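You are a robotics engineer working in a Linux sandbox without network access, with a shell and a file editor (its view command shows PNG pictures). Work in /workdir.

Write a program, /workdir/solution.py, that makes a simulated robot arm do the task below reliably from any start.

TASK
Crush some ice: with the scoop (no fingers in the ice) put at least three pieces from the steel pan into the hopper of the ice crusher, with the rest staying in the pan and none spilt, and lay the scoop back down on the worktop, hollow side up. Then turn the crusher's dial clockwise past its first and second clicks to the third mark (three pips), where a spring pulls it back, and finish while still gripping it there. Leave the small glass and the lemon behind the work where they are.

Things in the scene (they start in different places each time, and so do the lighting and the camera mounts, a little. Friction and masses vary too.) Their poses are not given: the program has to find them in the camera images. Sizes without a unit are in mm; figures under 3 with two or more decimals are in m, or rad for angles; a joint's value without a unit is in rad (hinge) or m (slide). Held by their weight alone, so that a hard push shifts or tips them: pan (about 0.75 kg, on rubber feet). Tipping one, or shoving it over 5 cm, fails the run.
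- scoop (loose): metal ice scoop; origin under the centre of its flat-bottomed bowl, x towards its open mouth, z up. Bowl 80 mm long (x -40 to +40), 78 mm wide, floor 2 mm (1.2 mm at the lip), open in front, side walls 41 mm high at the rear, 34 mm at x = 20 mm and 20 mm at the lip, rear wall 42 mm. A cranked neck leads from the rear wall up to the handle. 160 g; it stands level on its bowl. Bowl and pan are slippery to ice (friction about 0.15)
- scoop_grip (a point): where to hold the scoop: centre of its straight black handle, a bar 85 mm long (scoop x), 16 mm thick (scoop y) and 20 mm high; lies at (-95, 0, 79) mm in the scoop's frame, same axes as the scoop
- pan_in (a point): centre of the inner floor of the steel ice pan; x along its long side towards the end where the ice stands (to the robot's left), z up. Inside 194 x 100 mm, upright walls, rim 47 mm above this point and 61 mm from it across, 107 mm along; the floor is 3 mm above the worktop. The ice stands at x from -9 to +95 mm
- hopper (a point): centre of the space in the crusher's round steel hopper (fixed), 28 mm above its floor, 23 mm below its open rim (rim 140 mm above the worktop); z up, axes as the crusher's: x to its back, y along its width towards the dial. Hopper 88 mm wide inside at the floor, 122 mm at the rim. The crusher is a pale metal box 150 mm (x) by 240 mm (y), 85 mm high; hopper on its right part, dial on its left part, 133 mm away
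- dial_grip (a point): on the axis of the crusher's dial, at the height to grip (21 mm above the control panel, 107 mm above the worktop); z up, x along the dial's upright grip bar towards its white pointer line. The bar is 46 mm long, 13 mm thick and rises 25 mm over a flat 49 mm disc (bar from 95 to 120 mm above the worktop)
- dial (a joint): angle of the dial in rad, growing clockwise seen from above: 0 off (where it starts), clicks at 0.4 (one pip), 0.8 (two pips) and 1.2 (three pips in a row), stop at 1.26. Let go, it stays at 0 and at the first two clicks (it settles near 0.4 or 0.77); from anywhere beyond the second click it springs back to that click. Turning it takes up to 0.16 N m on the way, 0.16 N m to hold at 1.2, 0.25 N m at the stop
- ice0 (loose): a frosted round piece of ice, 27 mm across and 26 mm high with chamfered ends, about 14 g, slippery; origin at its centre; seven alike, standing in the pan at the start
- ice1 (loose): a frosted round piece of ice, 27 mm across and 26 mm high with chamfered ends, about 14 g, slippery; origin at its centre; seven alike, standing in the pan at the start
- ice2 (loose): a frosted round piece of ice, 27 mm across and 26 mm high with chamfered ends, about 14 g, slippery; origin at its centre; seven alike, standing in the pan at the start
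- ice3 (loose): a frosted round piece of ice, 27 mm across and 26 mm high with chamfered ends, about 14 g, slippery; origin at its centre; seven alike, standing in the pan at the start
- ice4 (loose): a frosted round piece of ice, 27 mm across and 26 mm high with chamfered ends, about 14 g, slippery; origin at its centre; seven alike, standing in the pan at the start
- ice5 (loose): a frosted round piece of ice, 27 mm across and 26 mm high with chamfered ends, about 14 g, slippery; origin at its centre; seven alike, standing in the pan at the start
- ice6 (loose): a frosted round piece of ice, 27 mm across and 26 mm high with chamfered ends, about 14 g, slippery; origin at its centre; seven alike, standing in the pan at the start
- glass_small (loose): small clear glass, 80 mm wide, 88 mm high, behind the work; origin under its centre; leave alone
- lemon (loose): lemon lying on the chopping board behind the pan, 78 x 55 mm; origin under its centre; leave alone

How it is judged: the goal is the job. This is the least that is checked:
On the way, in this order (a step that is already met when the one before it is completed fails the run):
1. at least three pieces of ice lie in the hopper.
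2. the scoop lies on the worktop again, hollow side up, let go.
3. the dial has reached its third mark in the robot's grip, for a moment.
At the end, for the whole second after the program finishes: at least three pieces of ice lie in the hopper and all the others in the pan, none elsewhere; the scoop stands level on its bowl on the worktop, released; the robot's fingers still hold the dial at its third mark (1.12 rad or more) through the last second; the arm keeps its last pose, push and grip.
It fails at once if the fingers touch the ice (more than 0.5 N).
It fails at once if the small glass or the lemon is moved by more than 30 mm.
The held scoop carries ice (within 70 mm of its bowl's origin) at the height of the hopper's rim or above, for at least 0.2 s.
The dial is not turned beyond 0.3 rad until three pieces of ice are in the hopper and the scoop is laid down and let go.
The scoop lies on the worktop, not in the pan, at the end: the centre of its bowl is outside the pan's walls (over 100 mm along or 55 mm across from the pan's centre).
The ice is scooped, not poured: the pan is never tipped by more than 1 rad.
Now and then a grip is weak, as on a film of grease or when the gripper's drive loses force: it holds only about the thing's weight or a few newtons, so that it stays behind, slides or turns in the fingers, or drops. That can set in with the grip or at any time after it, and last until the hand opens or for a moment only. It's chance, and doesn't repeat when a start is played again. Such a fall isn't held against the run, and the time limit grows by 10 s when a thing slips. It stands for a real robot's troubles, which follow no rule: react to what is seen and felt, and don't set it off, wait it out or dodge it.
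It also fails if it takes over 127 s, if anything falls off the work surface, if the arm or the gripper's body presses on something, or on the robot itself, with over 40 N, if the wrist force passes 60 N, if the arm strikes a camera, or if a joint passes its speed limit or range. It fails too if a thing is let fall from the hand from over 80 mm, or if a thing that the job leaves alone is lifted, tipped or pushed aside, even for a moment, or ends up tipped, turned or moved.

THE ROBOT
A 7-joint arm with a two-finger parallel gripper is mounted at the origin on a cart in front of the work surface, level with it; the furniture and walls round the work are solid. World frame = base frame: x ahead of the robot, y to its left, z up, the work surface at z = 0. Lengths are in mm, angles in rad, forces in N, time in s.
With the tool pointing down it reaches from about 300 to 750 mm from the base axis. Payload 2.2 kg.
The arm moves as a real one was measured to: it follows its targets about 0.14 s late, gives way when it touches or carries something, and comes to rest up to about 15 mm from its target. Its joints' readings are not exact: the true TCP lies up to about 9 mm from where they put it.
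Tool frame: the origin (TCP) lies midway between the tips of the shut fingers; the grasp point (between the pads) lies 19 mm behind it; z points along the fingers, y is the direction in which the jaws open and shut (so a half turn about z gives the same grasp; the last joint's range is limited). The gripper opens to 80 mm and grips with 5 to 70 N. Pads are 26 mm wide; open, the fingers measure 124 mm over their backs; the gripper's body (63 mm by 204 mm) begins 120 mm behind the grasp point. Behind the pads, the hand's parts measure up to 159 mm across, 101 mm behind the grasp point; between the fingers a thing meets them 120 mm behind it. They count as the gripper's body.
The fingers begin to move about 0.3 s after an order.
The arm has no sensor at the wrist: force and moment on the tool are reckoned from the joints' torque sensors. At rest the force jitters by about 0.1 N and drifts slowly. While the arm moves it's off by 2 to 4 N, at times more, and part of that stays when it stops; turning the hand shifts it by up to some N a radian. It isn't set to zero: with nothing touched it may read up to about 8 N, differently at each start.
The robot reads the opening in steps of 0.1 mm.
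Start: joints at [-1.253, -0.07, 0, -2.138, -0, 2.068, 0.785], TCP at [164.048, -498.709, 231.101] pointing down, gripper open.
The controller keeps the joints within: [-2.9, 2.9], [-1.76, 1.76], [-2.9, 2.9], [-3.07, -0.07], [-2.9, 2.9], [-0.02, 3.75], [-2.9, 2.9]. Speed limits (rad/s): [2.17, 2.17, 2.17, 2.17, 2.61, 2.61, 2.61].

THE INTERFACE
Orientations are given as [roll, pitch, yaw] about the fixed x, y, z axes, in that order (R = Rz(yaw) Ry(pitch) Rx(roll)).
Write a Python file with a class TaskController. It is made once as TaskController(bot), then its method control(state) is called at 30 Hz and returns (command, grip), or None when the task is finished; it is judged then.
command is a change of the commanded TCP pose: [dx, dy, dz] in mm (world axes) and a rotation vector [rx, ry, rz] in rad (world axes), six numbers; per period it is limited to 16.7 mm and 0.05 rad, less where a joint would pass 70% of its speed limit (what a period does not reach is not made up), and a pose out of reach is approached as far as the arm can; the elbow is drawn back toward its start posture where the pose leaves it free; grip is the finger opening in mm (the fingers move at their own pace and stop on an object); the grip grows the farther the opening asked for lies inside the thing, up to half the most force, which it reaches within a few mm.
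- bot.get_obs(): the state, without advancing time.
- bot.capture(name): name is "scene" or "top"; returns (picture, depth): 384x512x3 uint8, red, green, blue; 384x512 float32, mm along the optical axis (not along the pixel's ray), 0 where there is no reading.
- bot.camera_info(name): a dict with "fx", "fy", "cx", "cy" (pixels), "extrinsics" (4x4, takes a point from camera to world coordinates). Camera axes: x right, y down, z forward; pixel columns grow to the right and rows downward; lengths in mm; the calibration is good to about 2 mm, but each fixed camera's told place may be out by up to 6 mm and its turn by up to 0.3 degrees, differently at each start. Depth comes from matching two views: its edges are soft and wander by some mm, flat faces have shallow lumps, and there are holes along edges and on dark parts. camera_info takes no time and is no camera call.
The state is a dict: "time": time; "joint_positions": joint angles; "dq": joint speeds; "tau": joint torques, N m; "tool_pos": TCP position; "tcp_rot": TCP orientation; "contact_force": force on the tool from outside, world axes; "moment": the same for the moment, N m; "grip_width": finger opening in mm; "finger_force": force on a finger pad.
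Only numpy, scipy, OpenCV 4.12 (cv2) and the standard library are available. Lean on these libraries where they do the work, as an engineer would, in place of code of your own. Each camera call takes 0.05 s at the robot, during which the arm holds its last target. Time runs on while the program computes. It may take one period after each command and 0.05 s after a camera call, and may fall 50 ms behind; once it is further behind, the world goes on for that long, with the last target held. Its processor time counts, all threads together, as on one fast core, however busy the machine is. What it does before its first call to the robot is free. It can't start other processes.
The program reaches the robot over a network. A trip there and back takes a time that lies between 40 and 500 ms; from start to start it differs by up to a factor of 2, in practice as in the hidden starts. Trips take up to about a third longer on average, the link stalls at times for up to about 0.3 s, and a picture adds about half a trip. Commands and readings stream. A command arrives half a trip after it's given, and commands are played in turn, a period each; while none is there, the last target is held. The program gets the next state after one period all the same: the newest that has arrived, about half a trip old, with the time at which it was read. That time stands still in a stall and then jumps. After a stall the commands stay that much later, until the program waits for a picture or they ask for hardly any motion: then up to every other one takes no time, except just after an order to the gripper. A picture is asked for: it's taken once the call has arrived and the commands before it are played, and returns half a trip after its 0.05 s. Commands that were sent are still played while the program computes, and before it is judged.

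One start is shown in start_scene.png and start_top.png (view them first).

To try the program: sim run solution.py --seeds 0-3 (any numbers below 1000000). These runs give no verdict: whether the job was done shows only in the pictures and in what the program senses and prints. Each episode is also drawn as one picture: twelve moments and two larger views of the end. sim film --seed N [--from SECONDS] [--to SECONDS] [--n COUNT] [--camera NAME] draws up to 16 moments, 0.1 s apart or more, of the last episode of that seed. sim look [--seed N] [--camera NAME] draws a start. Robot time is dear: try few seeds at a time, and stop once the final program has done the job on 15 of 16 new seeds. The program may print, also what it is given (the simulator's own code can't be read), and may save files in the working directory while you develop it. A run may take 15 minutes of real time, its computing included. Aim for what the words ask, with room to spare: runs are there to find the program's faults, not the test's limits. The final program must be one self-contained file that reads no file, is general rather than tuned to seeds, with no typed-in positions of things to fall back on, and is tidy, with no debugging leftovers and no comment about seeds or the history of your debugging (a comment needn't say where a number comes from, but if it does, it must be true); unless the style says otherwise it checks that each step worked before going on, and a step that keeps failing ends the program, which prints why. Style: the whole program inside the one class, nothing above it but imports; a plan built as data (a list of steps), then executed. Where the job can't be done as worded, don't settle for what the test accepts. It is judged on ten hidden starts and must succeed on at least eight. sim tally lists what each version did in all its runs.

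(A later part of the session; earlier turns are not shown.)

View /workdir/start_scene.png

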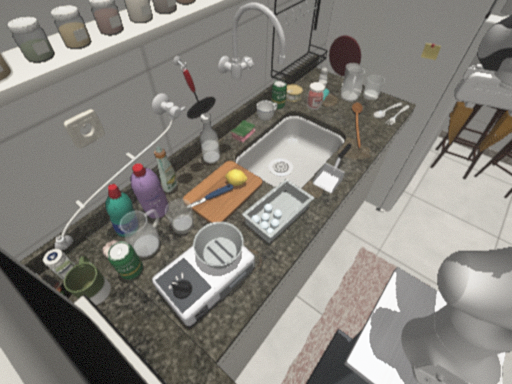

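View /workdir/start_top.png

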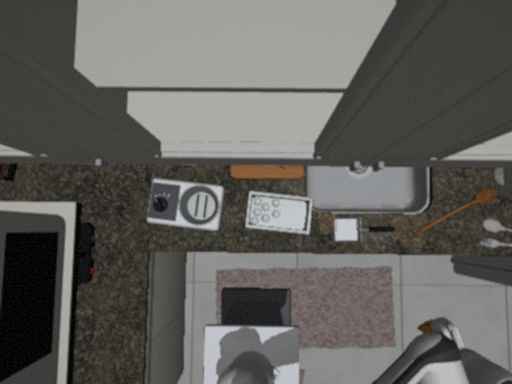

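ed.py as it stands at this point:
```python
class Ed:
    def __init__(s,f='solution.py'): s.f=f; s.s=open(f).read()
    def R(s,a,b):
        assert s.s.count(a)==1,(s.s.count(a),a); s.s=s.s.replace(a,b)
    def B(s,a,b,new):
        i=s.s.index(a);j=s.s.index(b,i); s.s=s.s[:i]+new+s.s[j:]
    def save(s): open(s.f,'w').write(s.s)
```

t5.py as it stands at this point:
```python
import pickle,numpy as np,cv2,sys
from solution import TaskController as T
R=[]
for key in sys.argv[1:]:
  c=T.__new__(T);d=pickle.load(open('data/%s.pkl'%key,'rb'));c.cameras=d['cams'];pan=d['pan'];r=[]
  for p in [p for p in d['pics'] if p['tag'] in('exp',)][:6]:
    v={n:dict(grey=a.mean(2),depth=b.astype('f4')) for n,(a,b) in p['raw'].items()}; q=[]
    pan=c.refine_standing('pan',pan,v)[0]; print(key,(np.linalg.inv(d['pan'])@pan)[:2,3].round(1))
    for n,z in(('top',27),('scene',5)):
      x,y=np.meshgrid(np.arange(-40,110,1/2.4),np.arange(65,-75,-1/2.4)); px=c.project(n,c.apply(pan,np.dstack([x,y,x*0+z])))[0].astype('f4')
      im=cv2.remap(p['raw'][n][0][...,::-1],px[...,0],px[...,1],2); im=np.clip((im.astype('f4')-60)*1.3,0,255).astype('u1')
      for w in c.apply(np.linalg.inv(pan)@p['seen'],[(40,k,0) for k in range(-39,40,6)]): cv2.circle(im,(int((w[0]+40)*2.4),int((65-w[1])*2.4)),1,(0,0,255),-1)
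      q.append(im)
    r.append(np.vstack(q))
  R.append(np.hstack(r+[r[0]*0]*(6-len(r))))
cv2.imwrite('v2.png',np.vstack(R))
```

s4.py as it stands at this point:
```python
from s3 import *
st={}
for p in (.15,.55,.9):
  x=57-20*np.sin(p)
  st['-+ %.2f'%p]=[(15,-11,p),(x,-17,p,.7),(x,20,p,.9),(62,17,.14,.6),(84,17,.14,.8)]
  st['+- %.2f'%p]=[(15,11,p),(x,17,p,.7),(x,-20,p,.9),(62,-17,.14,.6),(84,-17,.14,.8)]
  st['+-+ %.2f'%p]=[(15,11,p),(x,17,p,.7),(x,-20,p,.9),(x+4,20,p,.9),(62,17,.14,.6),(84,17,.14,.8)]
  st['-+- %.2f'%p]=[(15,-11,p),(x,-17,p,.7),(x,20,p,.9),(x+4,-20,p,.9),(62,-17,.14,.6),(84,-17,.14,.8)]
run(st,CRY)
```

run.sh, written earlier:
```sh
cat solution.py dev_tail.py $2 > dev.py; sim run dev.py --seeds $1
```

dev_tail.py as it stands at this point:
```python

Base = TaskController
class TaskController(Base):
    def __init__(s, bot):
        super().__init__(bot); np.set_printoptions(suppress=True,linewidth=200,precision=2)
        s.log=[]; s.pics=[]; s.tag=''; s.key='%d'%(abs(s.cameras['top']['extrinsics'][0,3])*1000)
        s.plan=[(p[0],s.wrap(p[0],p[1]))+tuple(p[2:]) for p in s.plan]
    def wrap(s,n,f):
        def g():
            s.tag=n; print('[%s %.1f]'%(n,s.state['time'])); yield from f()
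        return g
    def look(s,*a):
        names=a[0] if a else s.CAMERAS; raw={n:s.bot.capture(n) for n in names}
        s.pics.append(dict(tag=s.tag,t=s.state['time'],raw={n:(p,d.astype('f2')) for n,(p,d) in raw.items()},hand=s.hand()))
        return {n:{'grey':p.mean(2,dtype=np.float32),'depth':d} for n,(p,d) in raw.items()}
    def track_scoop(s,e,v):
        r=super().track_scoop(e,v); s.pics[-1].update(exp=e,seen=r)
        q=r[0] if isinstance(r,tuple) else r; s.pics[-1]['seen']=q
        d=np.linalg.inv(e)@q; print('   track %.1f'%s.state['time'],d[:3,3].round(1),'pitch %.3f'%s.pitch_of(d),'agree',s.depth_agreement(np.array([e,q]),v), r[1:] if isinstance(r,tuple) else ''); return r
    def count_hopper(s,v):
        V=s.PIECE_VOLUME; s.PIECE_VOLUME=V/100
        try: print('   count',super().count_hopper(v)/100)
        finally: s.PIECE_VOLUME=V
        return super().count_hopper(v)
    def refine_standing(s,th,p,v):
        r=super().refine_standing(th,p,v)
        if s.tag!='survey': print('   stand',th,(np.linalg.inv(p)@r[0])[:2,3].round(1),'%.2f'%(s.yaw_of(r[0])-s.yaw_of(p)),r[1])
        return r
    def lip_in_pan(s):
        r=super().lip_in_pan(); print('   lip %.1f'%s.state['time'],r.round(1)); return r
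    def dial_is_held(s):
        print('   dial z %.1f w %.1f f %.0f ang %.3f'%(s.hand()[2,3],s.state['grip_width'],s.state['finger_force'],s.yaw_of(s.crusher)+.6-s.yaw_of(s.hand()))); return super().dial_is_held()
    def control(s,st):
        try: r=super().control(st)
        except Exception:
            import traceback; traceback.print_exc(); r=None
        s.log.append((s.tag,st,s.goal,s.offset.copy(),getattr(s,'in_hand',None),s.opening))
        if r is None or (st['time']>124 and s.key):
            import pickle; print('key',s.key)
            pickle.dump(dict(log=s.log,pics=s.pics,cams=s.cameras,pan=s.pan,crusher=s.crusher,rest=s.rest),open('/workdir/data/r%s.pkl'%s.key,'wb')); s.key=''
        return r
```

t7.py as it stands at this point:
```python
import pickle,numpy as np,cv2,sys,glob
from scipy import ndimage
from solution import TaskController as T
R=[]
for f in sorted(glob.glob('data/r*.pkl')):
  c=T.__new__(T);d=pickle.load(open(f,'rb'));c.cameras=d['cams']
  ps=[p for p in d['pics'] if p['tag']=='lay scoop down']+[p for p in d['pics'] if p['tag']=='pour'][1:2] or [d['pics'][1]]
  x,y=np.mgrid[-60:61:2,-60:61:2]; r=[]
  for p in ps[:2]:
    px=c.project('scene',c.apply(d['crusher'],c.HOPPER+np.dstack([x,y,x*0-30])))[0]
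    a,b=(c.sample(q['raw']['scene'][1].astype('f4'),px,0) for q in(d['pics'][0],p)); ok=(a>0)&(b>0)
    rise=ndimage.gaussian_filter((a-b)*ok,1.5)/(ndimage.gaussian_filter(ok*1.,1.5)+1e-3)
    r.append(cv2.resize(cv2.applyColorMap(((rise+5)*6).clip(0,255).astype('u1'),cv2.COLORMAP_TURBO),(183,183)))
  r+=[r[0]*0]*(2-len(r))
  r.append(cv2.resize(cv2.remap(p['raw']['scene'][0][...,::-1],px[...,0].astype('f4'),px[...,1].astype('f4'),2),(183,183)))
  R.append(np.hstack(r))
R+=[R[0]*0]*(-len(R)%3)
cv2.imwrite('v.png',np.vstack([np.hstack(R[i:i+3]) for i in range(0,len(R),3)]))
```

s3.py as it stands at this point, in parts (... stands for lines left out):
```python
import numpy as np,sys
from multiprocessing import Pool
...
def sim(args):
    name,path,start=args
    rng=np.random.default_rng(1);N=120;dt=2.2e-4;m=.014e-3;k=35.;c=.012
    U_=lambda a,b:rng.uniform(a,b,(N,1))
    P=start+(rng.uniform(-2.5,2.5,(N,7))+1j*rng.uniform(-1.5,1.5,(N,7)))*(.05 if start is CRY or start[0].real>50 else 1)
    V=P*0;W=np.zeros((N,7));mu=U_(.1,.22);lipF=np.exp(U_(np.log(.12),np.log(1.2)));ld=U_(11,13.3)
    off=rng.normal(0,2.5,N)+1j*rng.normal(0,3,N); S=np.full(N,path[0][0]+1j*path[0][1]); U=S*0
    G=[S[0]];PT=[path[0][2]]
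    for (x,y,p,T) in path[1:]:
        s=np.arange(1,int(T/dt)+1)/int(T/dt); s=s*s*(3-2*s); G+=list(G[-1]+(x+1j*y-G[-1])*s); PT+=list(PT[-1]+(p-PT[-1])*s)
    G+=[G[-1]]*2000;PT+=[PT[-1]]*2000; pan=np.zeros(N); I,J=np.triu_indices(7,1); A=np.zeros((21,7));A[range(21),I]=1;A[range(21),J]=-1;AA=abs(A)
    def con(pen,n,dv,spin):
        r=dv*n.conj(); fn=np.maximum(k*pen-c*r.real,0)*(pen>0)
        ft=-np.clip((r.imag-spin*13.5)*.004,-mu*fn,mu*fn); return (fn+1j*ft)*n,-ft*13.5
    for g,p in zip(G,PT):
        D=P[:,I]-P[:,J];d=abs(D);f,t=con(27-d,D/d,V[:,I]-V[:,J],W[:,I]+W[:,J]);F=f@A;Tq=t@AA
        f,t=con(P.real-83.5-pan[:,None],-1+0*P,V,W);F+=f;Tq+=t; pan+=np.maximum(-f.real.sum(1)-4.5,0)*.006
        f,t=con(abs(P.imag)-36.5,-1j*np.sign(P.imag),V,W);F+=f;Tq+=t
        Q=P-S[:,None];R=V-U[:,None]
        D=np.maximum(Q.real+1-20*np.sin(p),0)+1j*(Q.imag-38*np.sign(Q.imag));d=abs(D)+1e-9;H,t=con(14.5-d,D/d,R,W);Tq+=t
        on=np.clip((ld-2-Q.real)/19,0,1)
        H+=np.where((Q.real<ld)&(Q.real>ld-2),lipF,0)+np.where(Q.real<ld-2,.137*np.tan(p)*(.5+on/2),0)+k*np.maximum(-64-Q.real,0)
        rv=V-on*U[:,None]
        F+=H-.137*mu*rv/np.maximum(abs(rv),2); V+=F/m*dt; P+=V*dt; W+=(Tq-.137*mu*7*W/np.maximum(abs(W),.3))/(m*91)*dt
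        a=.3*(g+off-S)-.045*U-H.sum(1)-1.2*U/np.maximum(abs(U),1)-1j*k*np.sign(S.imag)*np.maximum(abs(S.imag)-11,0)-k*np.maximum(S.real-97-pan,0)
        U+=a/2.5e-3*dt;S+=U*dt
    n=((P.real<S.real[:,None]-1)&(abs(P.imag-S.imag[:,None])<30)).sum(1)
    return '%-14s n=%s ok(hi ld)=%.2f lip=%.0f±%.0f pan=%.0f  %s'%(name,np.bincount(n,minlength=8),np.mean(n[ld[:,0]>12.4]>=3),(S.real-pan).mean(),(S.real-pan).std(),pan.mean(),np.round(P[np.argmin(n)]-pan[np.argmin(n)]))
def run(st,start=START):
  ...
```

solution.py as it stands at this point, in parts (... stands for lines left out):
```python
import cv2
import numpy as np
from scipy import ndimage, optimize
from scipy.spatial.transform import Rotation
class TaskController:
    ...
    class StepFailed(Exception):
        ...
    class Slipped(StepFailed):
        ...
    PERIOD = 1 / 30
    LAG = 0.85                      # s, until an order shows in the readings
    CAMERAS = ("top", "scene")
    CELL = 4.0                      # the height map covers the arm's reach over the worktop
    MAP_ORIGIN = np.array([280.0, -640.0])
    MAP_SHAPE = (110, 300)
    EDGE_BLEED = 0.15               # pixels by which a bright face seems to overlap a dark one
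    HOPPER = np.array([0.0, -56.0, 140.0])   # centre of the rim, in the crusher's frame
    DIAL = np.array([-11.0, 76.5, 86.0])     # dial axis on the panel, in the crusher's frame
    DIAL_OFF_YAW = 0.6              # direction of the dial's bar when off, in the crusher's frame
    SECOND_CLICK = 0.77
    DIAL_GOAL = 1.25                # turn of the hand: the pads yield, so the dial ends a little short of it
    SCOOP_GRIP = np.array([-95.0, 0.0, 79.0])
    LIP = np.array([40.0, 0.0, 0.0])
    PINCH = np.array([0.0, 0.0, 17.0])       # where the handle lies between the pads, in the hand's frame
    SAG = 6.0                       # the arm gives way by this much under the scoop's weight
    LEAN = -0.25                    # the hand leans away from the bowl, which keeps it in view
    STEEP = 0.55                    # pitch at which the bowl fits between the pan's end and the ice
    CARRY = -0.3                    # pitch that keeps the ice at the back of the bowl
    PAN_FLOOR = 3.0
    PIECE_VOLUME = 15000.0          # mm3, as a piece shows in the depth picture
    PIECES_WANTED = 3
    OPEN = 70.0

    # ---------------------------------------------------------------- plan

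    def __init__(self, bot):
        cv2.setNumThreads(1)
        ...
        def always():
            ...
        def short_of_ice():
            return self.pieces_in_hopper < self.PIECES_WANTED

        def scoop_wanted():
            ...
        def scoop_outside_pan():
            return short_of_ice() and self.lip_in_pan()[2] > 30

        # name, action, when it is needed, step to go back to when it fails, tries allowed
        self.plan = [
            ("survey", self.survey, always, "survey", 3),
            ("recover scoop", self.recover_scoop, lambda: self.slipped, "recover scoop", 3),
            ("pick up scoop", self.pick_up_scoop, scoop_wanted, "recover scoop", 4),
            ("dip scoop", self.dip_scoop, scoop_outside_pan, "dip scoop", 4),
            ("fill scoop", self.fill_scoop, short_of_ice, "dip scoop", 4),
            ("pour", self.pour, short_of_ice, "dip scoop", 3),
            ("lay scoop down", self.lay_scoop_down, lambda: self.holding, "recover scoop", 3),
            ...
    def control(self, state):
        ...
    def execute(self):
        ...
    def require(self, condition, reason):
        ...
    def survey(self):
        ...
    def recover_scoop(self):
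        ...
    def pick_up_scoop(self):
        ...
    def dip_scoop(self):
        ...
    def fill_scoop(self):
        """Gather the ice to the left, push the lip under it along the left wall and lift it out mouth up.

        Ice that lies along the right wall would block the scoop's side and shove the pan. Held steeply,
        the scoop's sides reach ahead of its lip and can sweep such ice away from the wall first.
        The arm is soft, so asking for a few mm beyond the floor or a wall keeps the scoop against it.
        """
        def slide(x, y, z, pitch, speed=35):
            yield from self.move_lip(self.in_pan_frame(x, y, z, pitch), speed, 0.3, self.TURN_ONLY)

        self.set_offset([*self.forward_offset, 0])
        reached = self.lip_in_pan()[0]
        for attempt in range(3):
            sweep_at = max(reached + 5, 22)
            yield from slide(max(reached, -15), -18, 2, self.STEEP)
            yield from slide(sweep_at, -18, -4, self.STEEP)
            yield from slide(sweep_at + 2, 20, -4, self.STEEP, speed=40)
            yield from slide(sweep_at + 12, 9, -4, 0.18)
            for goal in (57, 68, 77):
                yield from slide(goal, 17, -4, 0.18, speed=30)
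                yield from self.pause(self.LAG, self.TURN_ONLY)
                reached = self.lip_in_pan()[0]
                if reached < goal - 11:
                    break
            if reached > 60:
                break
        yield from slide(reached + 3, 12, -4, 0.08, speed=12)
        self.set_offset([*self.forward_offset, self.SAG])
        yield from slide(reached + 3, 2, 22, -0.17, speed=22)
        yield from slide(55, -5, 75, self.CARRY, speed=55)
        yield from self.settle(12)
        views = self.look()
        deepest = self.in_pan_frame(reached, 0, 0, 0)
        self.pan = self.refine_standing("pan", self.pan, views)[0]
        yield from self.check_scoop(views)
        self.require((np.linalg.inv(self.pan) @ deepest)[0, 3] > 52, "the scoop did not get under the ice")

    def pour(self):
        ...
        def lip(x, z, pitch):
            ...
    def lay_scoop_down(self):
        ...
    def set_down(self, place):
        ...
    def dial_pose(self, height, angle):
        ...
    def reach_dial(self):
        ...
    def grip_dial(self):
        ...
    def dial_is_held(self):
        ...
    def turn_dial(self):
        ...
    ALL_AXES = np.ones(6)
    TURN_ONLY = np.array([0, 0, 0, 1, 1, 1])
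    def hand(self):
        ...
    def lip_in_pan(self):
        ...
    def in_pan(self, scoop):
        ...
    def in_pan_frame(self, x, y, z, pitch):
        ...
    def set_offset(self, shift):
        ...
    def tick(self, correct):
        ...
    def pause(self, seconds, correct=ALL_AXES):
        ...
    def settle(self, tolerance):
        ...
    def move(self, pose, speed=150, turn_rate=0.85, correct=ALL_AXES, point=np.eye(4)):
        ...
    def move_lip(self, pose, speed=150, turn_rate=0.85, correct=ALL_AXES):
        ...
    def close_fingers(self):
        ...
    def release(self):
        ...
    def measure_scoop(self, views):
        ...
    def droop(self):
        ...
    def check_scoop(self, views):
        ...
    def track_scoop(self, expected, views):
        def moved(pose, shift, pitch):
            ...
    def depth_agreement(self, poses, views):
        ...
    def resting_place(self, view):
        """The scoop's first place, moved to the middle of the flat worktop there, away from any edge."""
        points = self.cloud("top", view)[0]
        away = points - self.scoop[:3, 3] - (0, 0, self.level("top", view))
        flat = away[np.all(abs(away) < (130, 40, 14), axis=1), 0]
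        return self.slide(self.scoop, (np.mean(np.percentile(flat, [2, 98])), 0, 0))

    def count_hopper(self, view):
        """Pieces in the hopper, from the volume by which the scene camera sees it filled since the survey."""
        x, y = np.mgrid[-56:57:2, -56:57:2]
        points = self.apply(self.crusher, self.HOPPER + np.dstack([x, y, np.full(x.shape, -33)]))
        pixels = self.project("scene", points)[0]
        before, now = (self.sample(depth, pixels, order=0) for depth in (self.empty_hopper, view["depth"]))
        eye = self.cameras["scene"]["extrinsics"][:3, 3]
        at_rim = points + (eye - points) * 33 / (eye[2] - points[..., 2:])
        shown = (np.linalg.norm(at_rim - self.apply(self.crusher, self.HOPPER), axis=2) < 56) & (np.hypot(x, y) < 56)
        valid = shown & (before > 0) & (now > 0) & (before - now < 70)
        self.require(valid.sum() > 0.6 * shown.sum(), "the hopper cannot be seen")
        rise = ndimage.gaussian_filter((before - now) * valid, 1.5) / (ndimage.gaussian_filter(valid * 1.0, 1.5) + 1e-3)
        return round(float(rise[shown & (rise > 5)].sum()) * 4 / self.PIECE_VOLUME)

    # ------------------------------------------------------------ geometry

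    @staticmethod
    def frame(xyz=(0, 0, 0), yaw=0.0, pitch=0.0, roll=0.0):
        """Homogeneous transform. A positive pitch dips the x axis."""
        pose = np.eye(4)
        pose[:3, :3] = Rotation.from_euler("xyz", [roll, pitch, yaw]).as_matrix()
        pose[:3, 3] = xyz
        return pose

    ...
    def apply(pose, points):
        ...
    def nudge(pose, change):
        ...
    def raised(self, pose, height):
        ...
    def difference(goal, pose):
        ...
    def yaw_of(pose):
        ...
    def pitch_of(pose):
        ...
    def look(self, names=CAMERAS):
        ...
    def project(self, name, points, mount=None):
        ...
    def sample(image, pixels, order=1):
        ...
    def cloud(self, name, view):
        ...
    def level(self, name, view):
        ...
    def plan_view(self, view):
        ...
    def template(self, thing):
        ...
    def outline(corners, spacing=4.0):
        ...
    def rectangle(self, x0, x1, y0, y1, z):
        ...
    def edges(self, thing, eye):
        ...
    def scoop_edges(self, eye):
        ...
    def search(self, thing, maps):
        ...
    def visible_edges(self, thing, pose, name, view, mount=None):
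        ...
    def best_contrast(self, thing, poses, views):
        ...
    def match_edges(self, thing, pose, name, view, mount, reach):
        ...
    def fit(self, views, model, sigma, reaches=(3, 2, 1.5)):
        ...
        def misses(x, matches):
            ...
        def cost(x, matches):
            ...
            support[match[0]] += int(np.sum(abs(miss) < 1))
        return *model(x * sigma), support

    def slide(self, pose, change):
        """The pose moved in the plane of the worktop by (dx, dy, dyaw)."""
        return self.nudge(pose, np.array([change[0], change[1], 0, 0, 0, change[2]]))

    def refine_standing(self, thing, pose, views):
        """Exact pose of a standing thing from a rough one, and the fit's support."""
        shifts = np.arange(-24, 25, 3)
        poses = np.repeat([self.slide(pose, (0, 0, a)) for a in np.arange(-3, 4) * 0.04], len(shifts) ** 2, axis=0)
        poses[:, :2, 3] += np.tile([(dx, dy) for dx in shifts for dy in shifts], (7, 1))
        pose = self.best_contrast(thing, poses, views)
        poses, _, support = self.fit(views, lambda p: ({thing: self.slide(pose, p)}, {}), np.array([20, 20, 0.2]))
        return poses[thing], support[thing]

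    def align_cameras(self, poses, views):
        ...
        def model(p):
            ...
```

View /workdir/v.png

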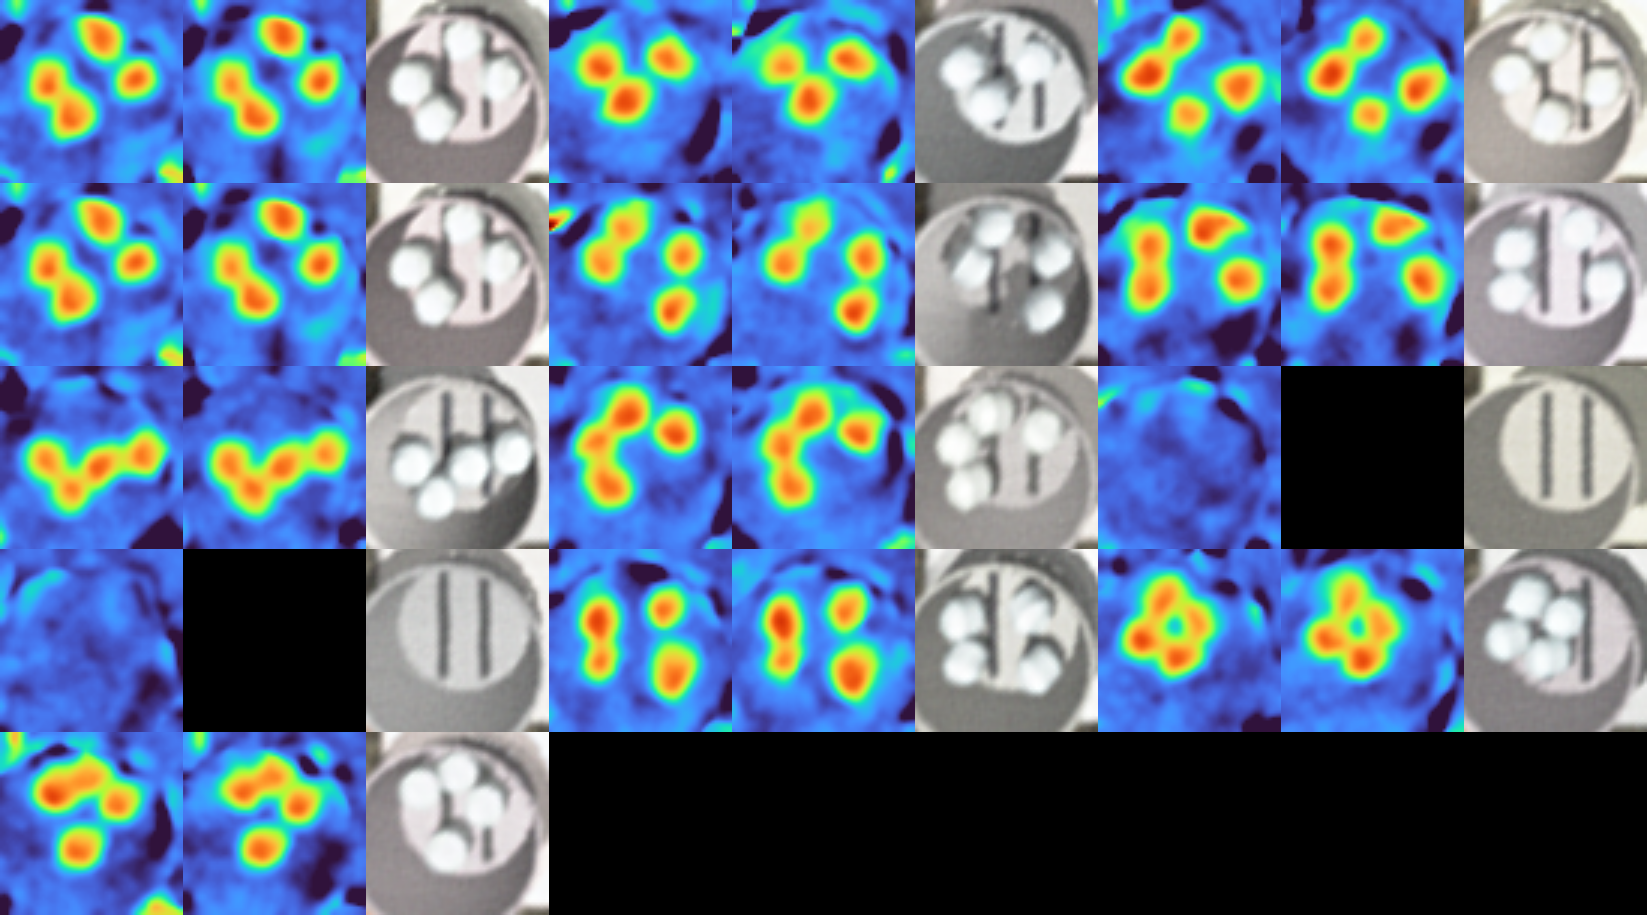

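```bash
cd /workdir; rm -f data/r.pkl; python3 - <<'E'
from ed import Ed
e=Ed()
e.B("    def count_hopper","    # ------------------------------------------------------------ geometry",'''    def count_hopper(self, view):
        """Pieces in the hopper: the bumps that have appeared in the scene camera's depth since the survey."""
        x, y = np.mgrid[-56:57:2, -56:57:2]
        points = self.apply(self.crusher, self.HOPPER + np.dstack([x, y, np.full(x.shape, -30)]))
        pixels = self.project("scene", points)[0]
        before, now = (self.sample(depth, pixels, order=0) for depth in (self.empty_hopper, view["depth"]))
        inside = np.hypot(x, y) < 46
        valid = (before > 0) & (now > 0) & (before - now < 70)
        self.require(valid[inside].mean() > 0.7, "the hopper cannot be seen")
        rise, weight = (ndimage.gaussian_filter(a, 1.5) for a in ((before - now) * valid, valid * 1.0))
        rise *= inside / np.maximum(weight, 0.5)
        count = 0
        while rise.max() > 17:
            peak = np.argmax(rise)
            rise[np.hypot(x - x.flat[peak], y - y.flat[peak]) < 20] = 0
            count += 1
        return count

''')
e.B("    PIECE_VOLUME","    PIECES_WANTED","")
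e.R('''        for attempt in range(3):
            sweep_at = max(reached + 5, 22)
            yield from slide(max(reached, -15), -18, 2, self.STEEP)
            yield from slide(sweep_at, -18, -4, self.STEEP)
            yield from slide(sweep_at + 2, 20, -4, self.STEEP, speed=40)
            yield from slide(sweep_at + 12, 9, -4, 0.18)
''','''        regripped = self.pitch_of(self.goal @ self.in_hand) < 0.2    # may still hold ice, so try without tipping it
        for attempt in range(3):
            sweep_at = max(reached + 5, 22)
            if attempt or not regripped:
                yield from slide(max(reached, -15), -18, 2, self.STEEP)
                yield from slide(sweep_at, -18, -4, self.STEEP)
                yield from slide(sweep_at + 2, 20, -4, self.STEEP, speed=40)
            yield from slide(sweep_at + 12, 9, -4, 0.18)
''')
e.save()
t=Ed('dev_tail.py')
t.B("    def count_hopper","    def refine_standing",'''    def count_hopper(s,v):
        n=super().count_hopper(v); print('   count',n); return n
''')
t.R("(st['time']>124 and s.key)","False")
t.save()
E
cat > t8.py <<'E'
import pickle,numpy as np,glob
src=open('solution.py').read().replace("rise.max() > 17:","rise.max() > 8:\n            print(round(rise.max()),end=' ')")
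exec(src)
for f in sorted(glob.glob('data/r*.pkl')):
  c=TaskController.__new__(TaskController);d=pickle.load(open(f,'rb'));c.cameras=d['cams'];c.crusher=d['crusher'];c.empty_hopper=d['pics'][0]['raw']['scene'][1].astype('f4')
  for p in [p for p in d['pics'] if p['tag']=='lay scoop down']+[p for p in d['pics'] if p['tag']=='pour'][1:2]+d['pics'][1:3]: c.count_hopper(dict(depth=p['raw']['scene'][1].astype('f4')));print(end=' | ')
  print(f)
E
python3 t8.py
cat > w.py <<'E'

Dev=TaskController
class TaskController(Dev):
    def control(s,st):
        r=super().control(st)
        if r is None: return r
        if not hasattr(s,'ev'): s.ev=list(EVENTS); s.t0={}; s.weak=None
        s.t0.setdefault(s.tag,st['time'])
        if s.ev and s.ev[0][0] in s.t0 and st['time']>s.t0[s.ev[0][0]]+s.ev[0][1] and s.opening==0:
            s.weak=s.ev.pop(0)[2]; print('   ** loosened at %.1f'%st['time'])
        if s.opening>0: s.weak=None
        return r if s.weak is None else (r[0],s.weak)
E
wk(){ (echo "EVENTS=$2"; cat w.py) > x$1.py; cat solution.py dev_tail.py x$1.py > dev$1.py; sim run dev$1.py --seeds $1-$1 | grep -v "stand pan \[.\?0.[01] .\?.\?0.[01 ]"; }
wk 12 "[('dip scoop',0.6,15.8),('turn dial',1.2,13.5)]"; wk 13 "[('fill scoop',10.8,15.8)]"; wk 14 "[('pour',10.5,15.8)]"
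```

```text
30 29 28 14 10 8  | 30 29 27 15 10 10 8  |  |  | data/r477830.pkl
31 28 27 26 10  | 31 30 26 26 19  |  |  | data/r479100.pkl
29 28 28 28 13  | 29 29 29 26  |  |  | data/r480228.pkl
30 27 26 26 13 13  | 31 28 27 24 13 9  | 11  |  | data/r481146.pkl
30 28 28 28 23 12  | 30 29 28 27 18 15  | 15 10  | 12 10 9  | data/r488009.pkl
29 27 27 27 10 9  | 28 28 27 26 13  |  |  | data/r489891.pkl
30 30 28 27 10 8  | 29 29 28 28 14 10 9  |  |  | data/r492840.pkl
9  |  | data/r503619.pkl
 |  | data/r503843.pkl
31 28 28 27 18 9 8  | 32 30 27 27 20 10 9  |  |  | data/r504939.pkl
30 29 27 26 10 10  | 30 29 26 25 10  |  | 11  | data/r505141.pkl
31 28 27 26 13 13 13  | 29 29 28 27 11 9  | 13  |  | data/r505809.pkl
seed 12: ran (104.21 s, 1.68 s of it while the program computed)
  peaks (forces smoothed over 0.04 s; joint_speed as a share of its limit): {'wrist_N': 8.9, 'joint_speed': 0.64}
  printed:
    [survey 0.0]
    [pick up scoop 0.1]
       track 13.5 [-1.5  4.3 -0.9] pitch -0.002 agree [1.58 1.75] 
       lip 13.5 [-132.4   25.2   76.5]
    [dip scoop 13.5]
       ** loosened at 13.6
    14.7 s: 'dip scoop' failed: the fingers lost their force
    [recover scoop 14.7]
       track 16.2 [-33.5   1.2 -26.1] pitch 0.353 agree [-2.    1.59] 
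       lip 16.2 [-26.3  -1.7  31.1]
       stand scoop [12.7  4.1] 0.02 246
       count 0
    [pick up scoop 23.6]
       track 31.3 [-0.2  1.3  0.3] pitch 0.000 agree [1.5  1.49] 
       lip 31.3 [-125.4   38.5   71.8]
    [dip scoop 31.3]
       track 34.3 [-1.2  1.6 -1.2] pitch 0.005 agree [1.51 1.6 ] 
       lip 39.3 [-17.3   0.1  16.1]
    [fill scoop 39.3]
       lip 39.3 [-17.3   0.1  16.1]
       lip 44.7 [45.5 10.6 -2.2]
       lip 49.6 [52.8  8.3 -1.6]
       lip 50.8 [59.8 10.6  0.4]
       lip 51.9 [68.5 11.4  1.3]
       track 57.1 [-5.8  0.9 -4.7] pitch 0.016 agree [0.78 1.07] 
    [pour 57.1]
       track 62.6 [2.  1.9 0.2] pitch -0.003 agree [0.98 0.96] 
       track 71.7 [ 0.9 -4.6  0.9] pitch 0.015 agree [1.68 1.66] 
       count 3
    [lay scoop down 71.7]
       stand scoop [2.2 0.1] -0.01 243
    [reach dial 77.7]
    [grip dial 87.1]
       dial z 102.2 w 10.9 f 35 ang 0.003
    [turn dial 90.2]
       ** loosened at 91.4
       dial z 103.0 w 13.5 f 4 ang 1.238
    94.6 s: 'turn dial' failed: the grip on the dial gave way
    [grip dial 94.6]
       dial z 104.6 w 10.8 f 35 ang 0.778
    [turn dial 99.7]
       dial z 104.6 w 10.8 f 35 ang 1.231
    102.5 s: done, with about 3 pieces in the hopper.
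    key 484818
seed 12 drawn, picture: /workdir/pics/film_32_12.png
1 run
seed 13: stopped at 127.01 s: out of time (127.01 s, 1.79 s of it while the program computed)
  peaks (forces smoothed over 0.04 s; joint_speed as a share of its limit): {'wrist_N': 8.47, 'joint_speed': 0.46}
  printed:
    [survey 0.0]
    [pick up scoop 0.1]
       track 13.3 [-0.6 -1.2 -0.9] pitch 0.002 agree [1.66 1.7 ] 
       lip 13.3 [-198.4  -19.6   74.4]
    [dip scoop 13.3]
       stand pan [ 0. -0.] 0.00 288
       track 16.8 [-2.   3.5 -0.3] pitch 0.003 agree [1.69 1.68] 
       lip 21.1 [-18.    3.   16.4]
    [fill scoop 21.1]
       lip 21.1 [-18.    3.   16.4]
       lip 26.5 [40.9 12.  -3.2]
       lip 31.4 [47.6 12.   2.4]
       ** loosened at 32.0
       lip 32.6 [55.3 18.4  3.2]
    33.2 s: 'fill scoop' failed: the fingers lost their force
    [recover scoop 33.2]
       track 35.0 [3.2 6.7 6.8] pitch 0.000 agree [1.03 0.64] 
       lip 35.0 [65.3 18.5  8.9]
       stand scoop [11.7 -0.4] 0.10 147
       count 0
    [pick up scoop 39.6]
       lip 44.1 [9.5 3.7 3. ]
    [fill scoop 44.1]
       lip 44.1 [9.5 3.7 3. ]
       lip 46.8 [50.2 15.7 -2.5]
       lip 48.0 [55.1 15.2 -1.6]
       lip 53.1 [58.6 15.7  1.1]
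       lip 54.4 [65.  16.6  1.4]
       lip 55.5 [66.9 17.2  2. ]
       stand pan [11.9  7.8] -0.00 287
       track 60.7 [-6.6  2.  -6.5] pitch 0.095 agree [0.6  1.52] 
       track 63.0 [-2.  -2.4 -3.8] pitch -0.011 agree [1.37 1.34] 
    [pour 63.0]
       track 68.3 [0.6 4.9 2.8] pitch -0.003 agree [1.39 1.32] 
       track 77.2 [ 2.8 -8.4 -0.6] pitch -0.012 agree [1.69 1.72] 
       count 1
    77.2 s: 'pour' failed: only 1 pieces are in the hopper
       lip 77.2 [-206.7  -21.1  102.8]
    [dip scoop 77.2]
       track 81.0 [-1.4  5.1  1.1] pitch 0.007 agree [1.75 1.76] 
       lip 85.4 [-17.2   2.   16.1]
    [fill scoop 85.4]
       lip 85.4 [-17.2   2.   16.1]
       lip 90.8 [49.4 10.4 -2.9]
       lip 92.0 [52.7  9.4 -1.4]
       lip 97.1 [55.  10.6  0.2]
       lip 98.3 [57.8 13.2  0.6]
       lip 99.5 [62.3 13.8  0.7]
       stand pan [9.  2.4] -0.00 287
       track 105.2 [-3.9 -0.5 -4.5] pitch 0.047 agree [1.18 1.66] 
    [pour 105.2]
       track 110.2 [-0.8  3.2  0.1] pitch -0.004 agree [1.62 1.63] 
       track 119.2 [ 4.4 -7.9  2.6] pitch -0.004 agree [1.68 1.66] 
       count 1
    119.2 s: 'pour' failed: only 1 pieces are in the hopper
       lip 119.2 [-212.4  -23.2  106.1]
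    [dip scoop 119.2]
       stand pan [-0. -0.] 0.00 297
       track 122.8 [-1.6  5.7 -0.5] pitch -0.002 agree [1.73 1.69] 
seed 13 drawn, picture: /workdir/pics/film_33_13.png
1 run
seed 14: ran (85.21 s, 1.57 s of it while the program computed)
  peaks (forces smoothed over 0.04 s; joint_speed as a share of its limit): {'wrist_N': 11.34, 'joint_speed': 0.61}
  printed:
    [survey 0.0]
    [pick up scoop 0.1]
    10.8 s: 'pick up scoop' failed: the fingers lost their force
    [recover scoop 10.8]
       track 12.2 [-2.9 -2.4 -5.9] pitch -0.002 agree [1.76 1.58] 
       lip 12.2 [-188.4   53.6   30.3]
       stand scoop [ 6.5 -1.8] -0.04 150
       count 0
    [pick up scoop 16.4]
       track 23.2 [-1.2 -0.  -2.2] pitch -0.002 agree [1.69 1.65] 
       lip 23.2 [-181.4   66.2   64.8]
    [dip scoop 23.2]
       stand pan [-0.1  0.2] 0.00 258
       track 26.7 [-0.7  3.8 -1.9] pitch -0.002 agree [1.78 1.69] 
       lip 31.9 [-16.5   0.4  16.4]
    [fill scoop 31.9]
       lip 31.9 [-16.5   0.4  16.4]
       lip 37.3 [49.3 13.2 -4.5]
       lip 38.6 [63.5 12.6 -3.2]
       lip 39.7 [69.5 12.9 -2.7]
       stand pan [0.  3.1] 0.00 255
       track 44.9 [-3.3 -0.5 -2.4] pitch 0.003 agree [1.   0.93] 
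    [pour 44.9]
       track 49.9 [-1.   4.1  0.2] pitch 0.003 agree [0.79 0.76] 
       ** loosened at 54.3
       track 58.9 [-66.2  -8.5 -33.5] pitch 0.605 agree [-1.95  1.5 ] 
       count 4
    [lay scoop down 58.9]
       stand scoop [25.   0.2] 0.02 214
    [reach dial 66.4]
    [grip dial 74.8]
       dial z 102.2 w 10.5 f 35 ang 0.004
    [turn dial 78.9]
       dial z 102.2 w 10.5 f 35 ang 1.232
    83.4 s: done, with about 4 pieces in the hopper.
    key 479974
seed 14 drawn, picture: /workdir/pics/film_34_14.png
1 run
```

```bash
cd /workdir; sed -i 's/while rise.max() > 17:/while rise.max() > 21:/; s/y - y.flat\[peak\]) < 20\]/y - y.flat[peak]) < 22]/' solution.py; sed -i 's/> 17:/> 21:/' t8.py; python3 t8.py | cut -c1-60
cat > x1.py <<'E'

Dev=TaskController
class TaskController(Dev):
    def fill_scoop(s):
        C=s.TURN_ONLY; s.tag='exp'; s.carry_on=True
        def go(x,y,z,p,v=35): yield from s.move_lip(s.in_pan_frame(x,y,z,p),v,.3,C)
        def snap():
            yield from s.pause(.9,C); r=s.lip_in_pan(); s.look(); s.pics[-1]['seen']=s.hand()@s.in_hand; return r
        s.set_offset([*s.forward_offset,0])
        yield from go(-15,-18,2,.55)
        yield from go(22,-18,-4,.55); yield from snap()
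        yield from go(24,20,-4,.55,40); yield from snap()
        yield from go(34,9,-4,.18); yield from snap()
        yield from go(57,17,-4,.18,30); yield from snap()
        yield from go(57,17,-12,.18,30); yield from snap()
        yield from go(40,17,-4,.18,30);yield from go(30,0,70,-.2,50); yield from snap()
        s.plan[5:]=[]
E
sh run.sh 12-13 x1.py | grep -E "seed ..:|peaks|lip|rror|failed|key|track"
```

```text
30 29 28  | 30 29 27 12 8  |  |  | data/r477830.pkl
31 28 27 26  | 31 30 26 26 13  |  |  | data/r479100.pkl
31 31 29 28 13 10  | 31 30 27 26 9  |  |  | data/r479974.pkl
29 28 28 28 8  | 29 29 29 26  |  |  | data/r480228.pkl
30 27 26 26 11 8  | 31 28 27 24  | 11  |  | data/r481146.pkl
28 28 26  | 26 26 26  | 10  |  | data/r484818.pkl
30 28 28 28 21  | 30 29 28 27 13 9  | 15 10  | 12 10 9  | da
29 27 27 27  | 28 28 27 26 10  |  |  | data/r489891.pkl
30 30 28 27  | 29 29 28 28 11  |  |  | data/r492840.pkl
9  |  | data/r503619.pkl
 |  | data/r503843.pkl
31 28 28 27 16 8  | 32 30 27 27 17  |  |  | data/r504939.pkl
30 29 27 26 10  | 30 29 26 25  |  | 11  | data/r505141.pkl
31 28 27 26  | 29 29 28 27 10  | 13  |  | data/r505809.pkl
seed 12: ran (42.09 s, 1.32 s of it while the program computed)
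  peaks (forces smoothed over 0.04 s; joint_speed as a share of its limit): {'wrist_N': 5.22, 'joint_speed': 0.46}
       track 13.6 [-1.6  4.3 -1.1] pitch -0.002 agree [1.41 1.5 ] 
       lip 13.6 [-132.5   25.2   76.3]
       track 16.6 [-0.9  1.2 -0.7] pitch 0.004 agree [1.65 1.68] 
       lip 21.1 [-16.7   1.8  15.9]
       lip 23.6 [ 26.5 -13.8  -1. ]
       lip 26.7 [26.6  9.  -2.8]
       lip 29.9 [32.4  8.6 -2.6]
       lip 32.9 [54.2 10.2 -1.3]
       lip 35.3 [55.3  9.9 -2.3]
       lip 39.4 [30.5 12.2 63.9]
    key 484818
seed 13: ran (41.65 s, 0.98 s of it while the program computed)
  peaks (forces smoothed over 0.04 s; joint_speed as a share of its limit): {'wrist_N': 4.72, 'joint_speed': 0.44}
       track 13.3 [-0.7 -1.4 -1.9] pitch -0.005 agree [1.63 1.53] 
       lip 13.3 [-198.4  -19.8   73.8]
       track 16.8 [-1.5  4.6  1.5] pitch 0.005 agree [1.58 1.63] 
       lip 21.2 [-17.9   2.8  16.5]
       lip 23.6 [24.1 -9.4 -0. ]
       lip 26.7 [25.6  9.6 -2.6]
       lip 29.9 [30.9 10.3 -1.5]
       lip 32.6 [52.6 11.5  0.3]
       lip 35.0 [53.6 11.3 -1. ]
       lip 39.0 [28.2 14.3 64.4]
    key 503987
```

```bash
cd /workdir; python3 t5.py r484818 r503987; cp v2.png v5.png; python3 an.py 503987 20 36;  sim film --seed 13 --help >/dev/null
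```

View /workdir/v5.png

View /workdir/pics/film_33_13.png

```text
r484818 [ 0.  -0.3]
r484818 [-0.  -0.2]
r484818 [ 0.2 -0.3]
r484818 [ 0.  -0.2]
r484818 [-0.1 -0.3]
r484818 [-0.1  2.3]
r503987 [-0.2 -0.2]
r503987 [-0.1  0.1]
r503987 [-0.2  0.8]
r503987 [-0.   0.7]
r503987 [-0.   0.6]
r503987 [-0.5  4.8]
```

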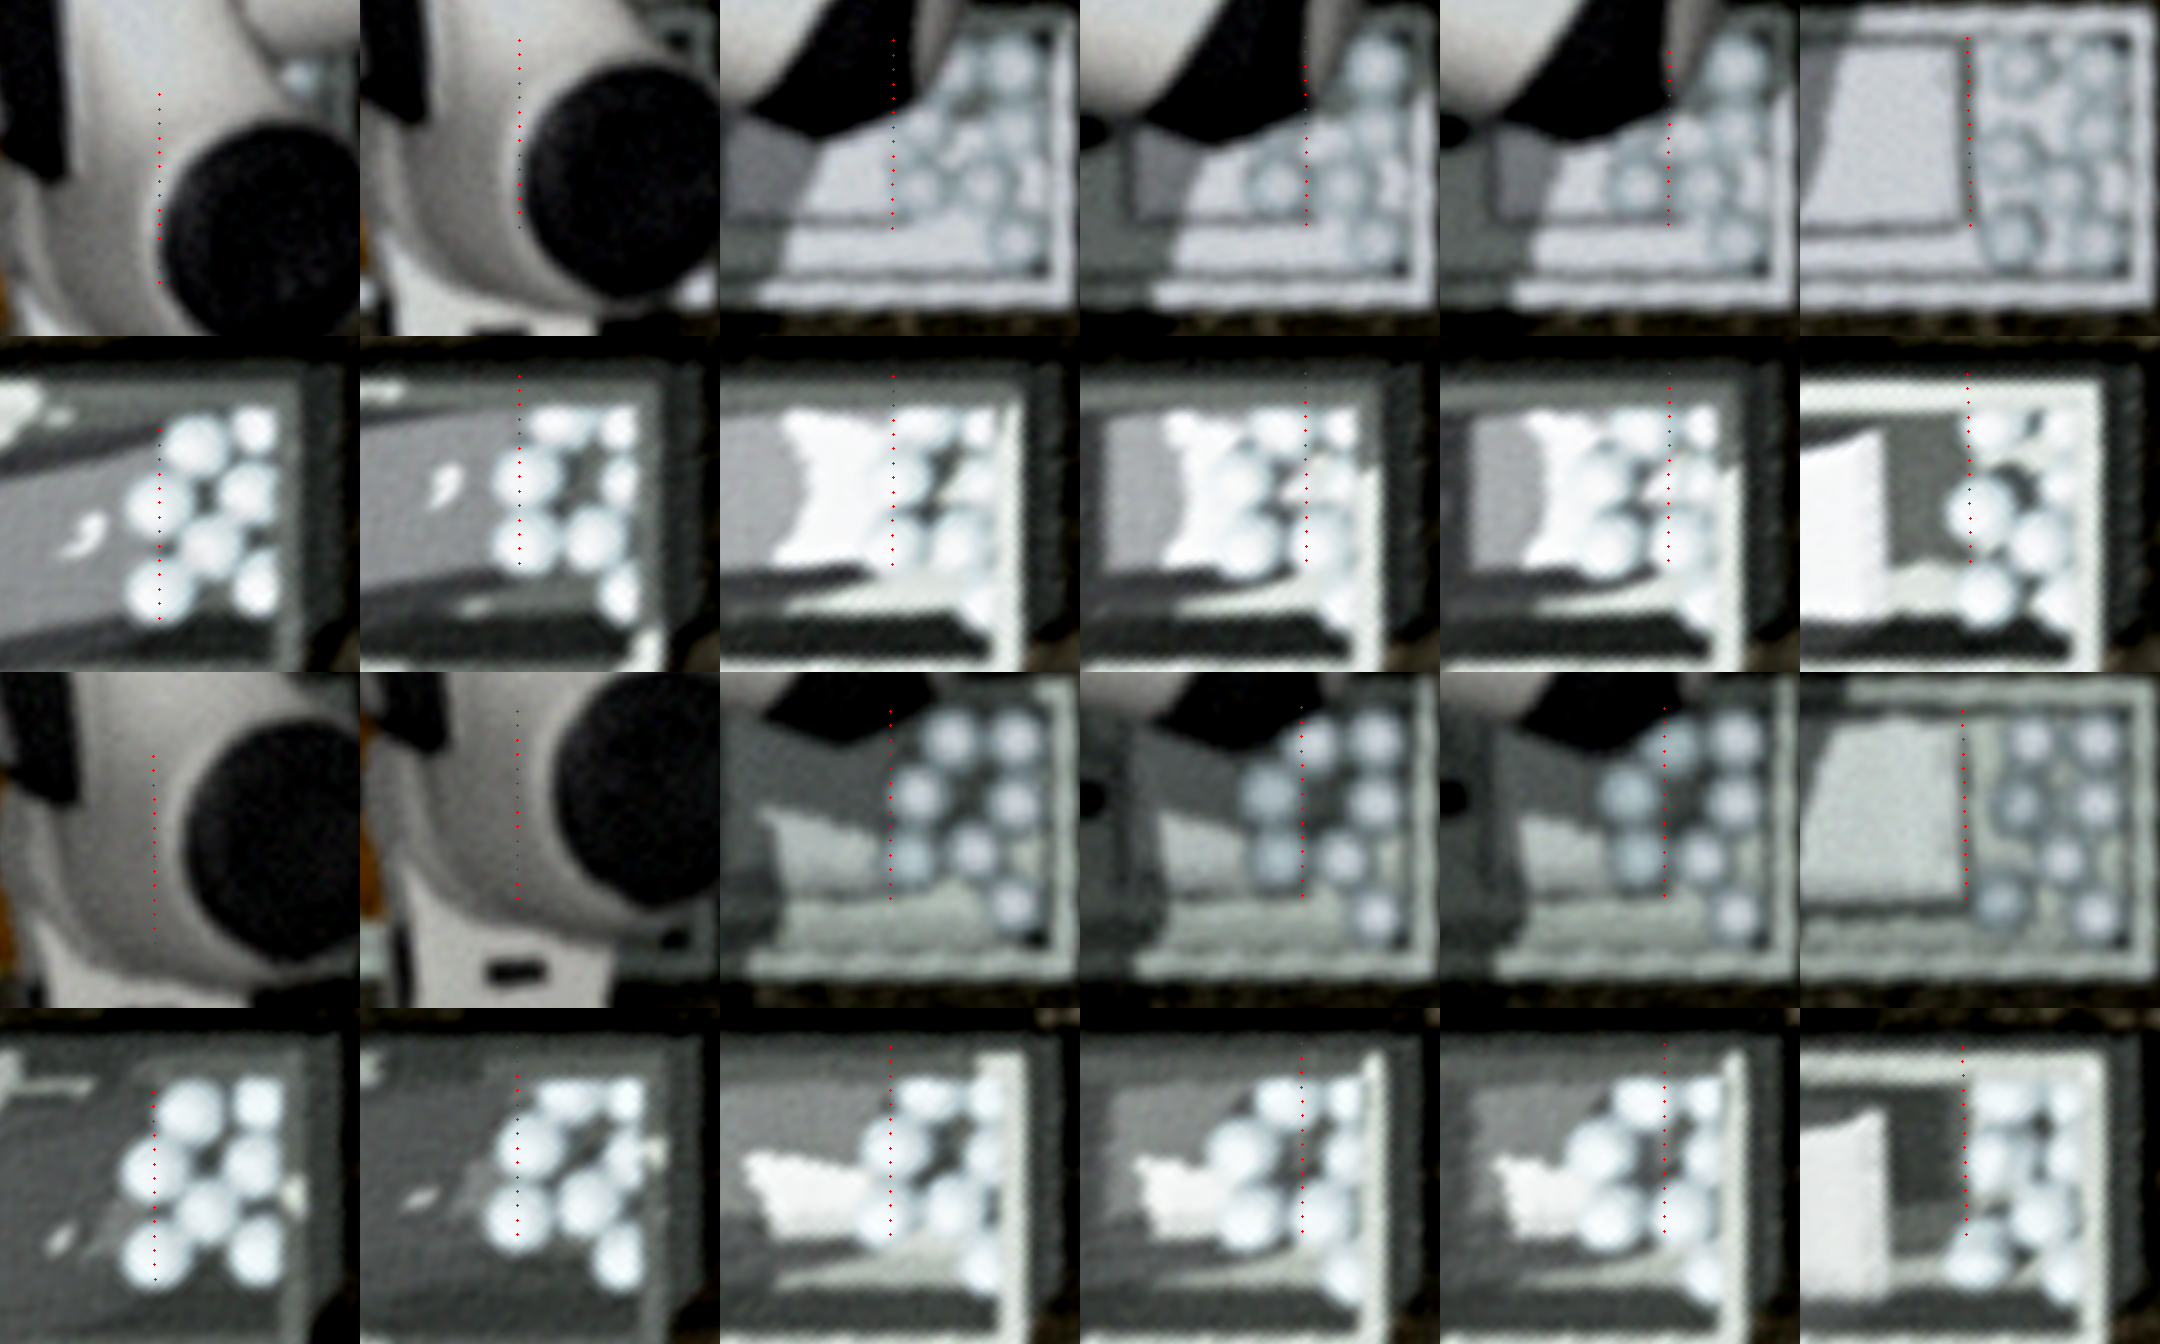

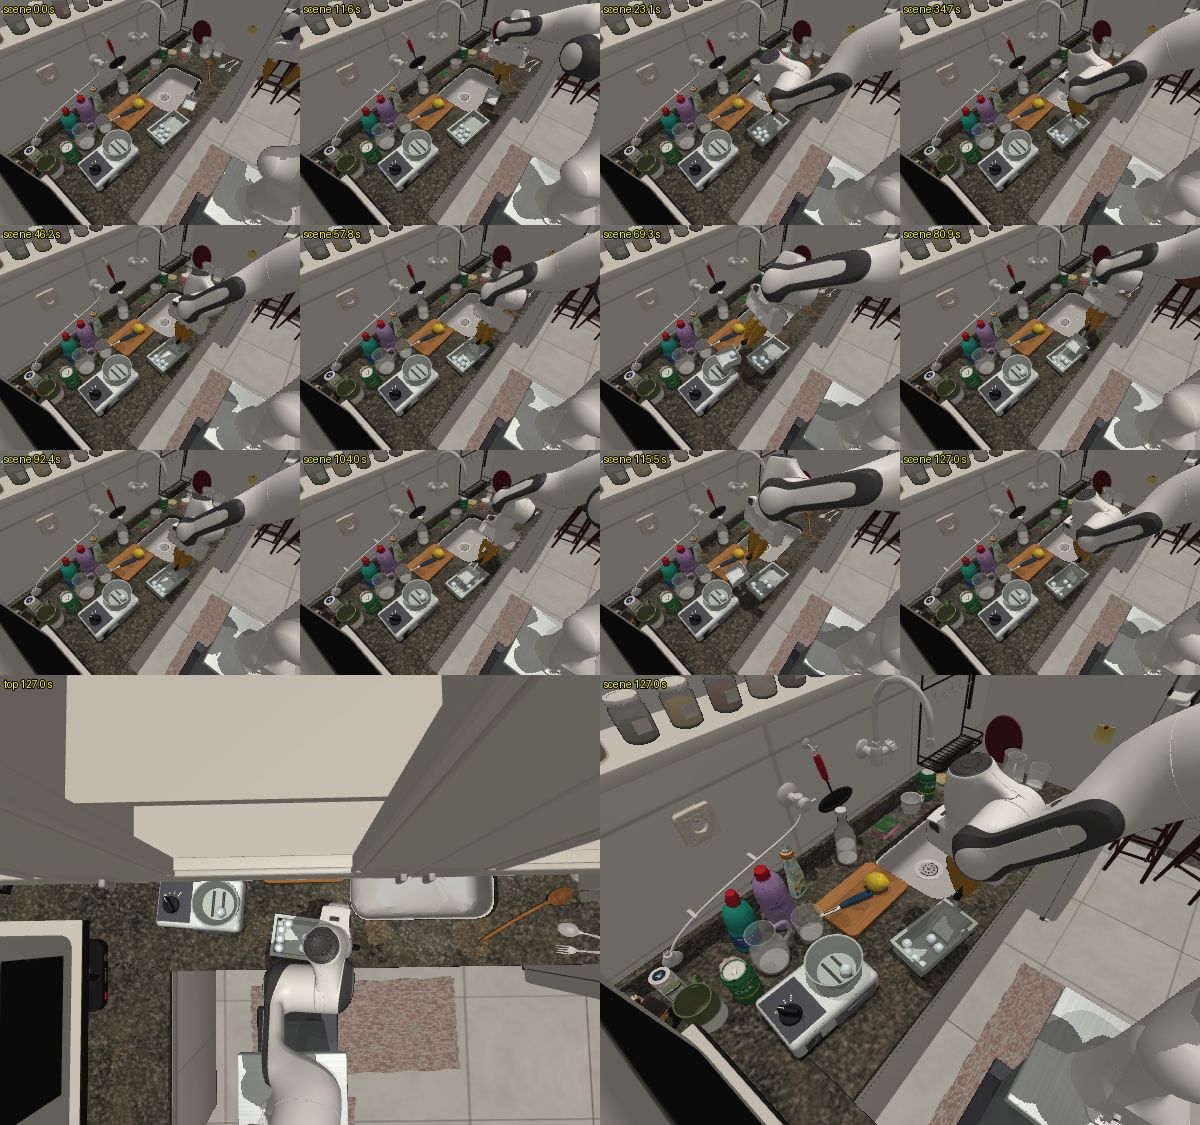

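```bash
cd /workdir; sed -i 's/1j\*rng.normal(0,3,N)/1j*rng.normal(-2,3.5,N)/; s/-1.2\*U\/np/-1.8*U\/np/; s/lipF=np.exp(U_(np.log(.12),np.log(1.2)));ld=U_(11,13.3)/lipF=np.exp(U_(np.log(.12),np.log(.8)));ld=U_(11,12.8)/' s3.py; cat > s4.py <<'E'
from s3 import *
S=.55;H=[(-15,0,S),(-15,-18,S,.4),(22,-18,S,.9)]
st={'now':H+[(24,20,S,.9),(34,9,.18,1.),(57,17,.18,.7),(77,17,.18,.7)],
'now short':H+[(24,12,S,.9),(34,7,.18,1.),(57,15,.18,.7),(77,15,.18,.7)],
'steep40':H+[(24,20,S,.9),(40,20,S,.5),(50,12,.18,1.),(77,17,.18,.9)],
'steep40 short':H+[(24,12,S,.9),(40,14,S,.5),(50,7,.18,1.),(77,15,.18,.9)],
'steep50 short':H+[(24,12,S,.9),(50,14,S,.7),(58,7,.18,1.),(77,15,.18,.9)],
'late short':H[:2]+[(30,-18,S,1),(32,12,S,.9),(48,14,S,.5),(56,7,.18,1.),(77,15,.18,.9)],
'early short':H[:2]+[(14,-18,S,1),(16,12,S,.9),(48,14,S,.8),(56,7,.18,1.),(77,15,.18,.9)],
'early flat short':H[:2]+[(14,-18,S,1),(16,12,S,.9),(26,7,.18,1.),(77,15,.18,1.4)],
}
run(st)
E
time OMP_NUM_THREADS=1 python3 s4.py
```

```text
now            n=[ 0  0  0 37 83  0  0  0] ok(hi ld)=1.00 lip=69±1 pan=0  [39.+14.j 41.-12.j 57.+35.j 68.-12.j 84.+37.j 84.+10.j 83.-36.j]
now short      n=[ 1  1  1 52 65  0  0  0] ok(hi ld)=0.96 lip=69±4 pan=0  [48. +1.j 48.-26.j 48.+28.j 72.-12.j 74.+37.j 84.+12.j 84.-37.j]
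steep40        n=[ 0  0  0 41 79  0  0  0] ok(hi ld)=1.00 lip=69±1 pan=0  [39.+14.j 41.-12.j 57.+35.j 68.-12.j 84.+37.j 84.+10.j 83.-36.j]
steep40 short  n=[ 0  0  0 58 62  0  0  0] ok(hi ld)=1.00 lip=69±1 pan=0  [39.+14.j 41.-12.j 57.+35.j 68.-12.j 84.+37.j 84.+10.j 83.-36.j]
steep50 short  n=[ 0  0  0 61 59  0  0  0] ok(hi ld)=1.00 lip=69±1 pan=0  [39.+14.j 41.-12.j 57.+35.j 68.-12.j 84.+37.j 84.+10.j 83.-36.j]
late short     n=[ 0  0  0 60 60  0  0  0] ok(hi ld)=1.00 lip=69±1 pan=0  [51. +8.j 33.-12.j 57.+35.j 68.-12.j 84.+37.j 84.+10.j 83.-36.j]
early short    n=[ 0  0  0 60 60  0  0  0] ok(hi ld)=1.00 lip=69±1 pan=0  [39.+14.j 41.-12.j 57.+35.j 68.-12.j 84.+37.j 84.+10.j 83.-36.j]
early flat short n=[ 0  1  0 55 64  0  0  0] ok(hi ld)=1.00 lip=69±2 pan=0  [57.+12.j 55.-15.j 39.+32.j 84.-13.j 68.+37.j 84.+14.j 71.-37.j]

real	0m22.881s
user	1m25.310s
sys	0m0.077s
```

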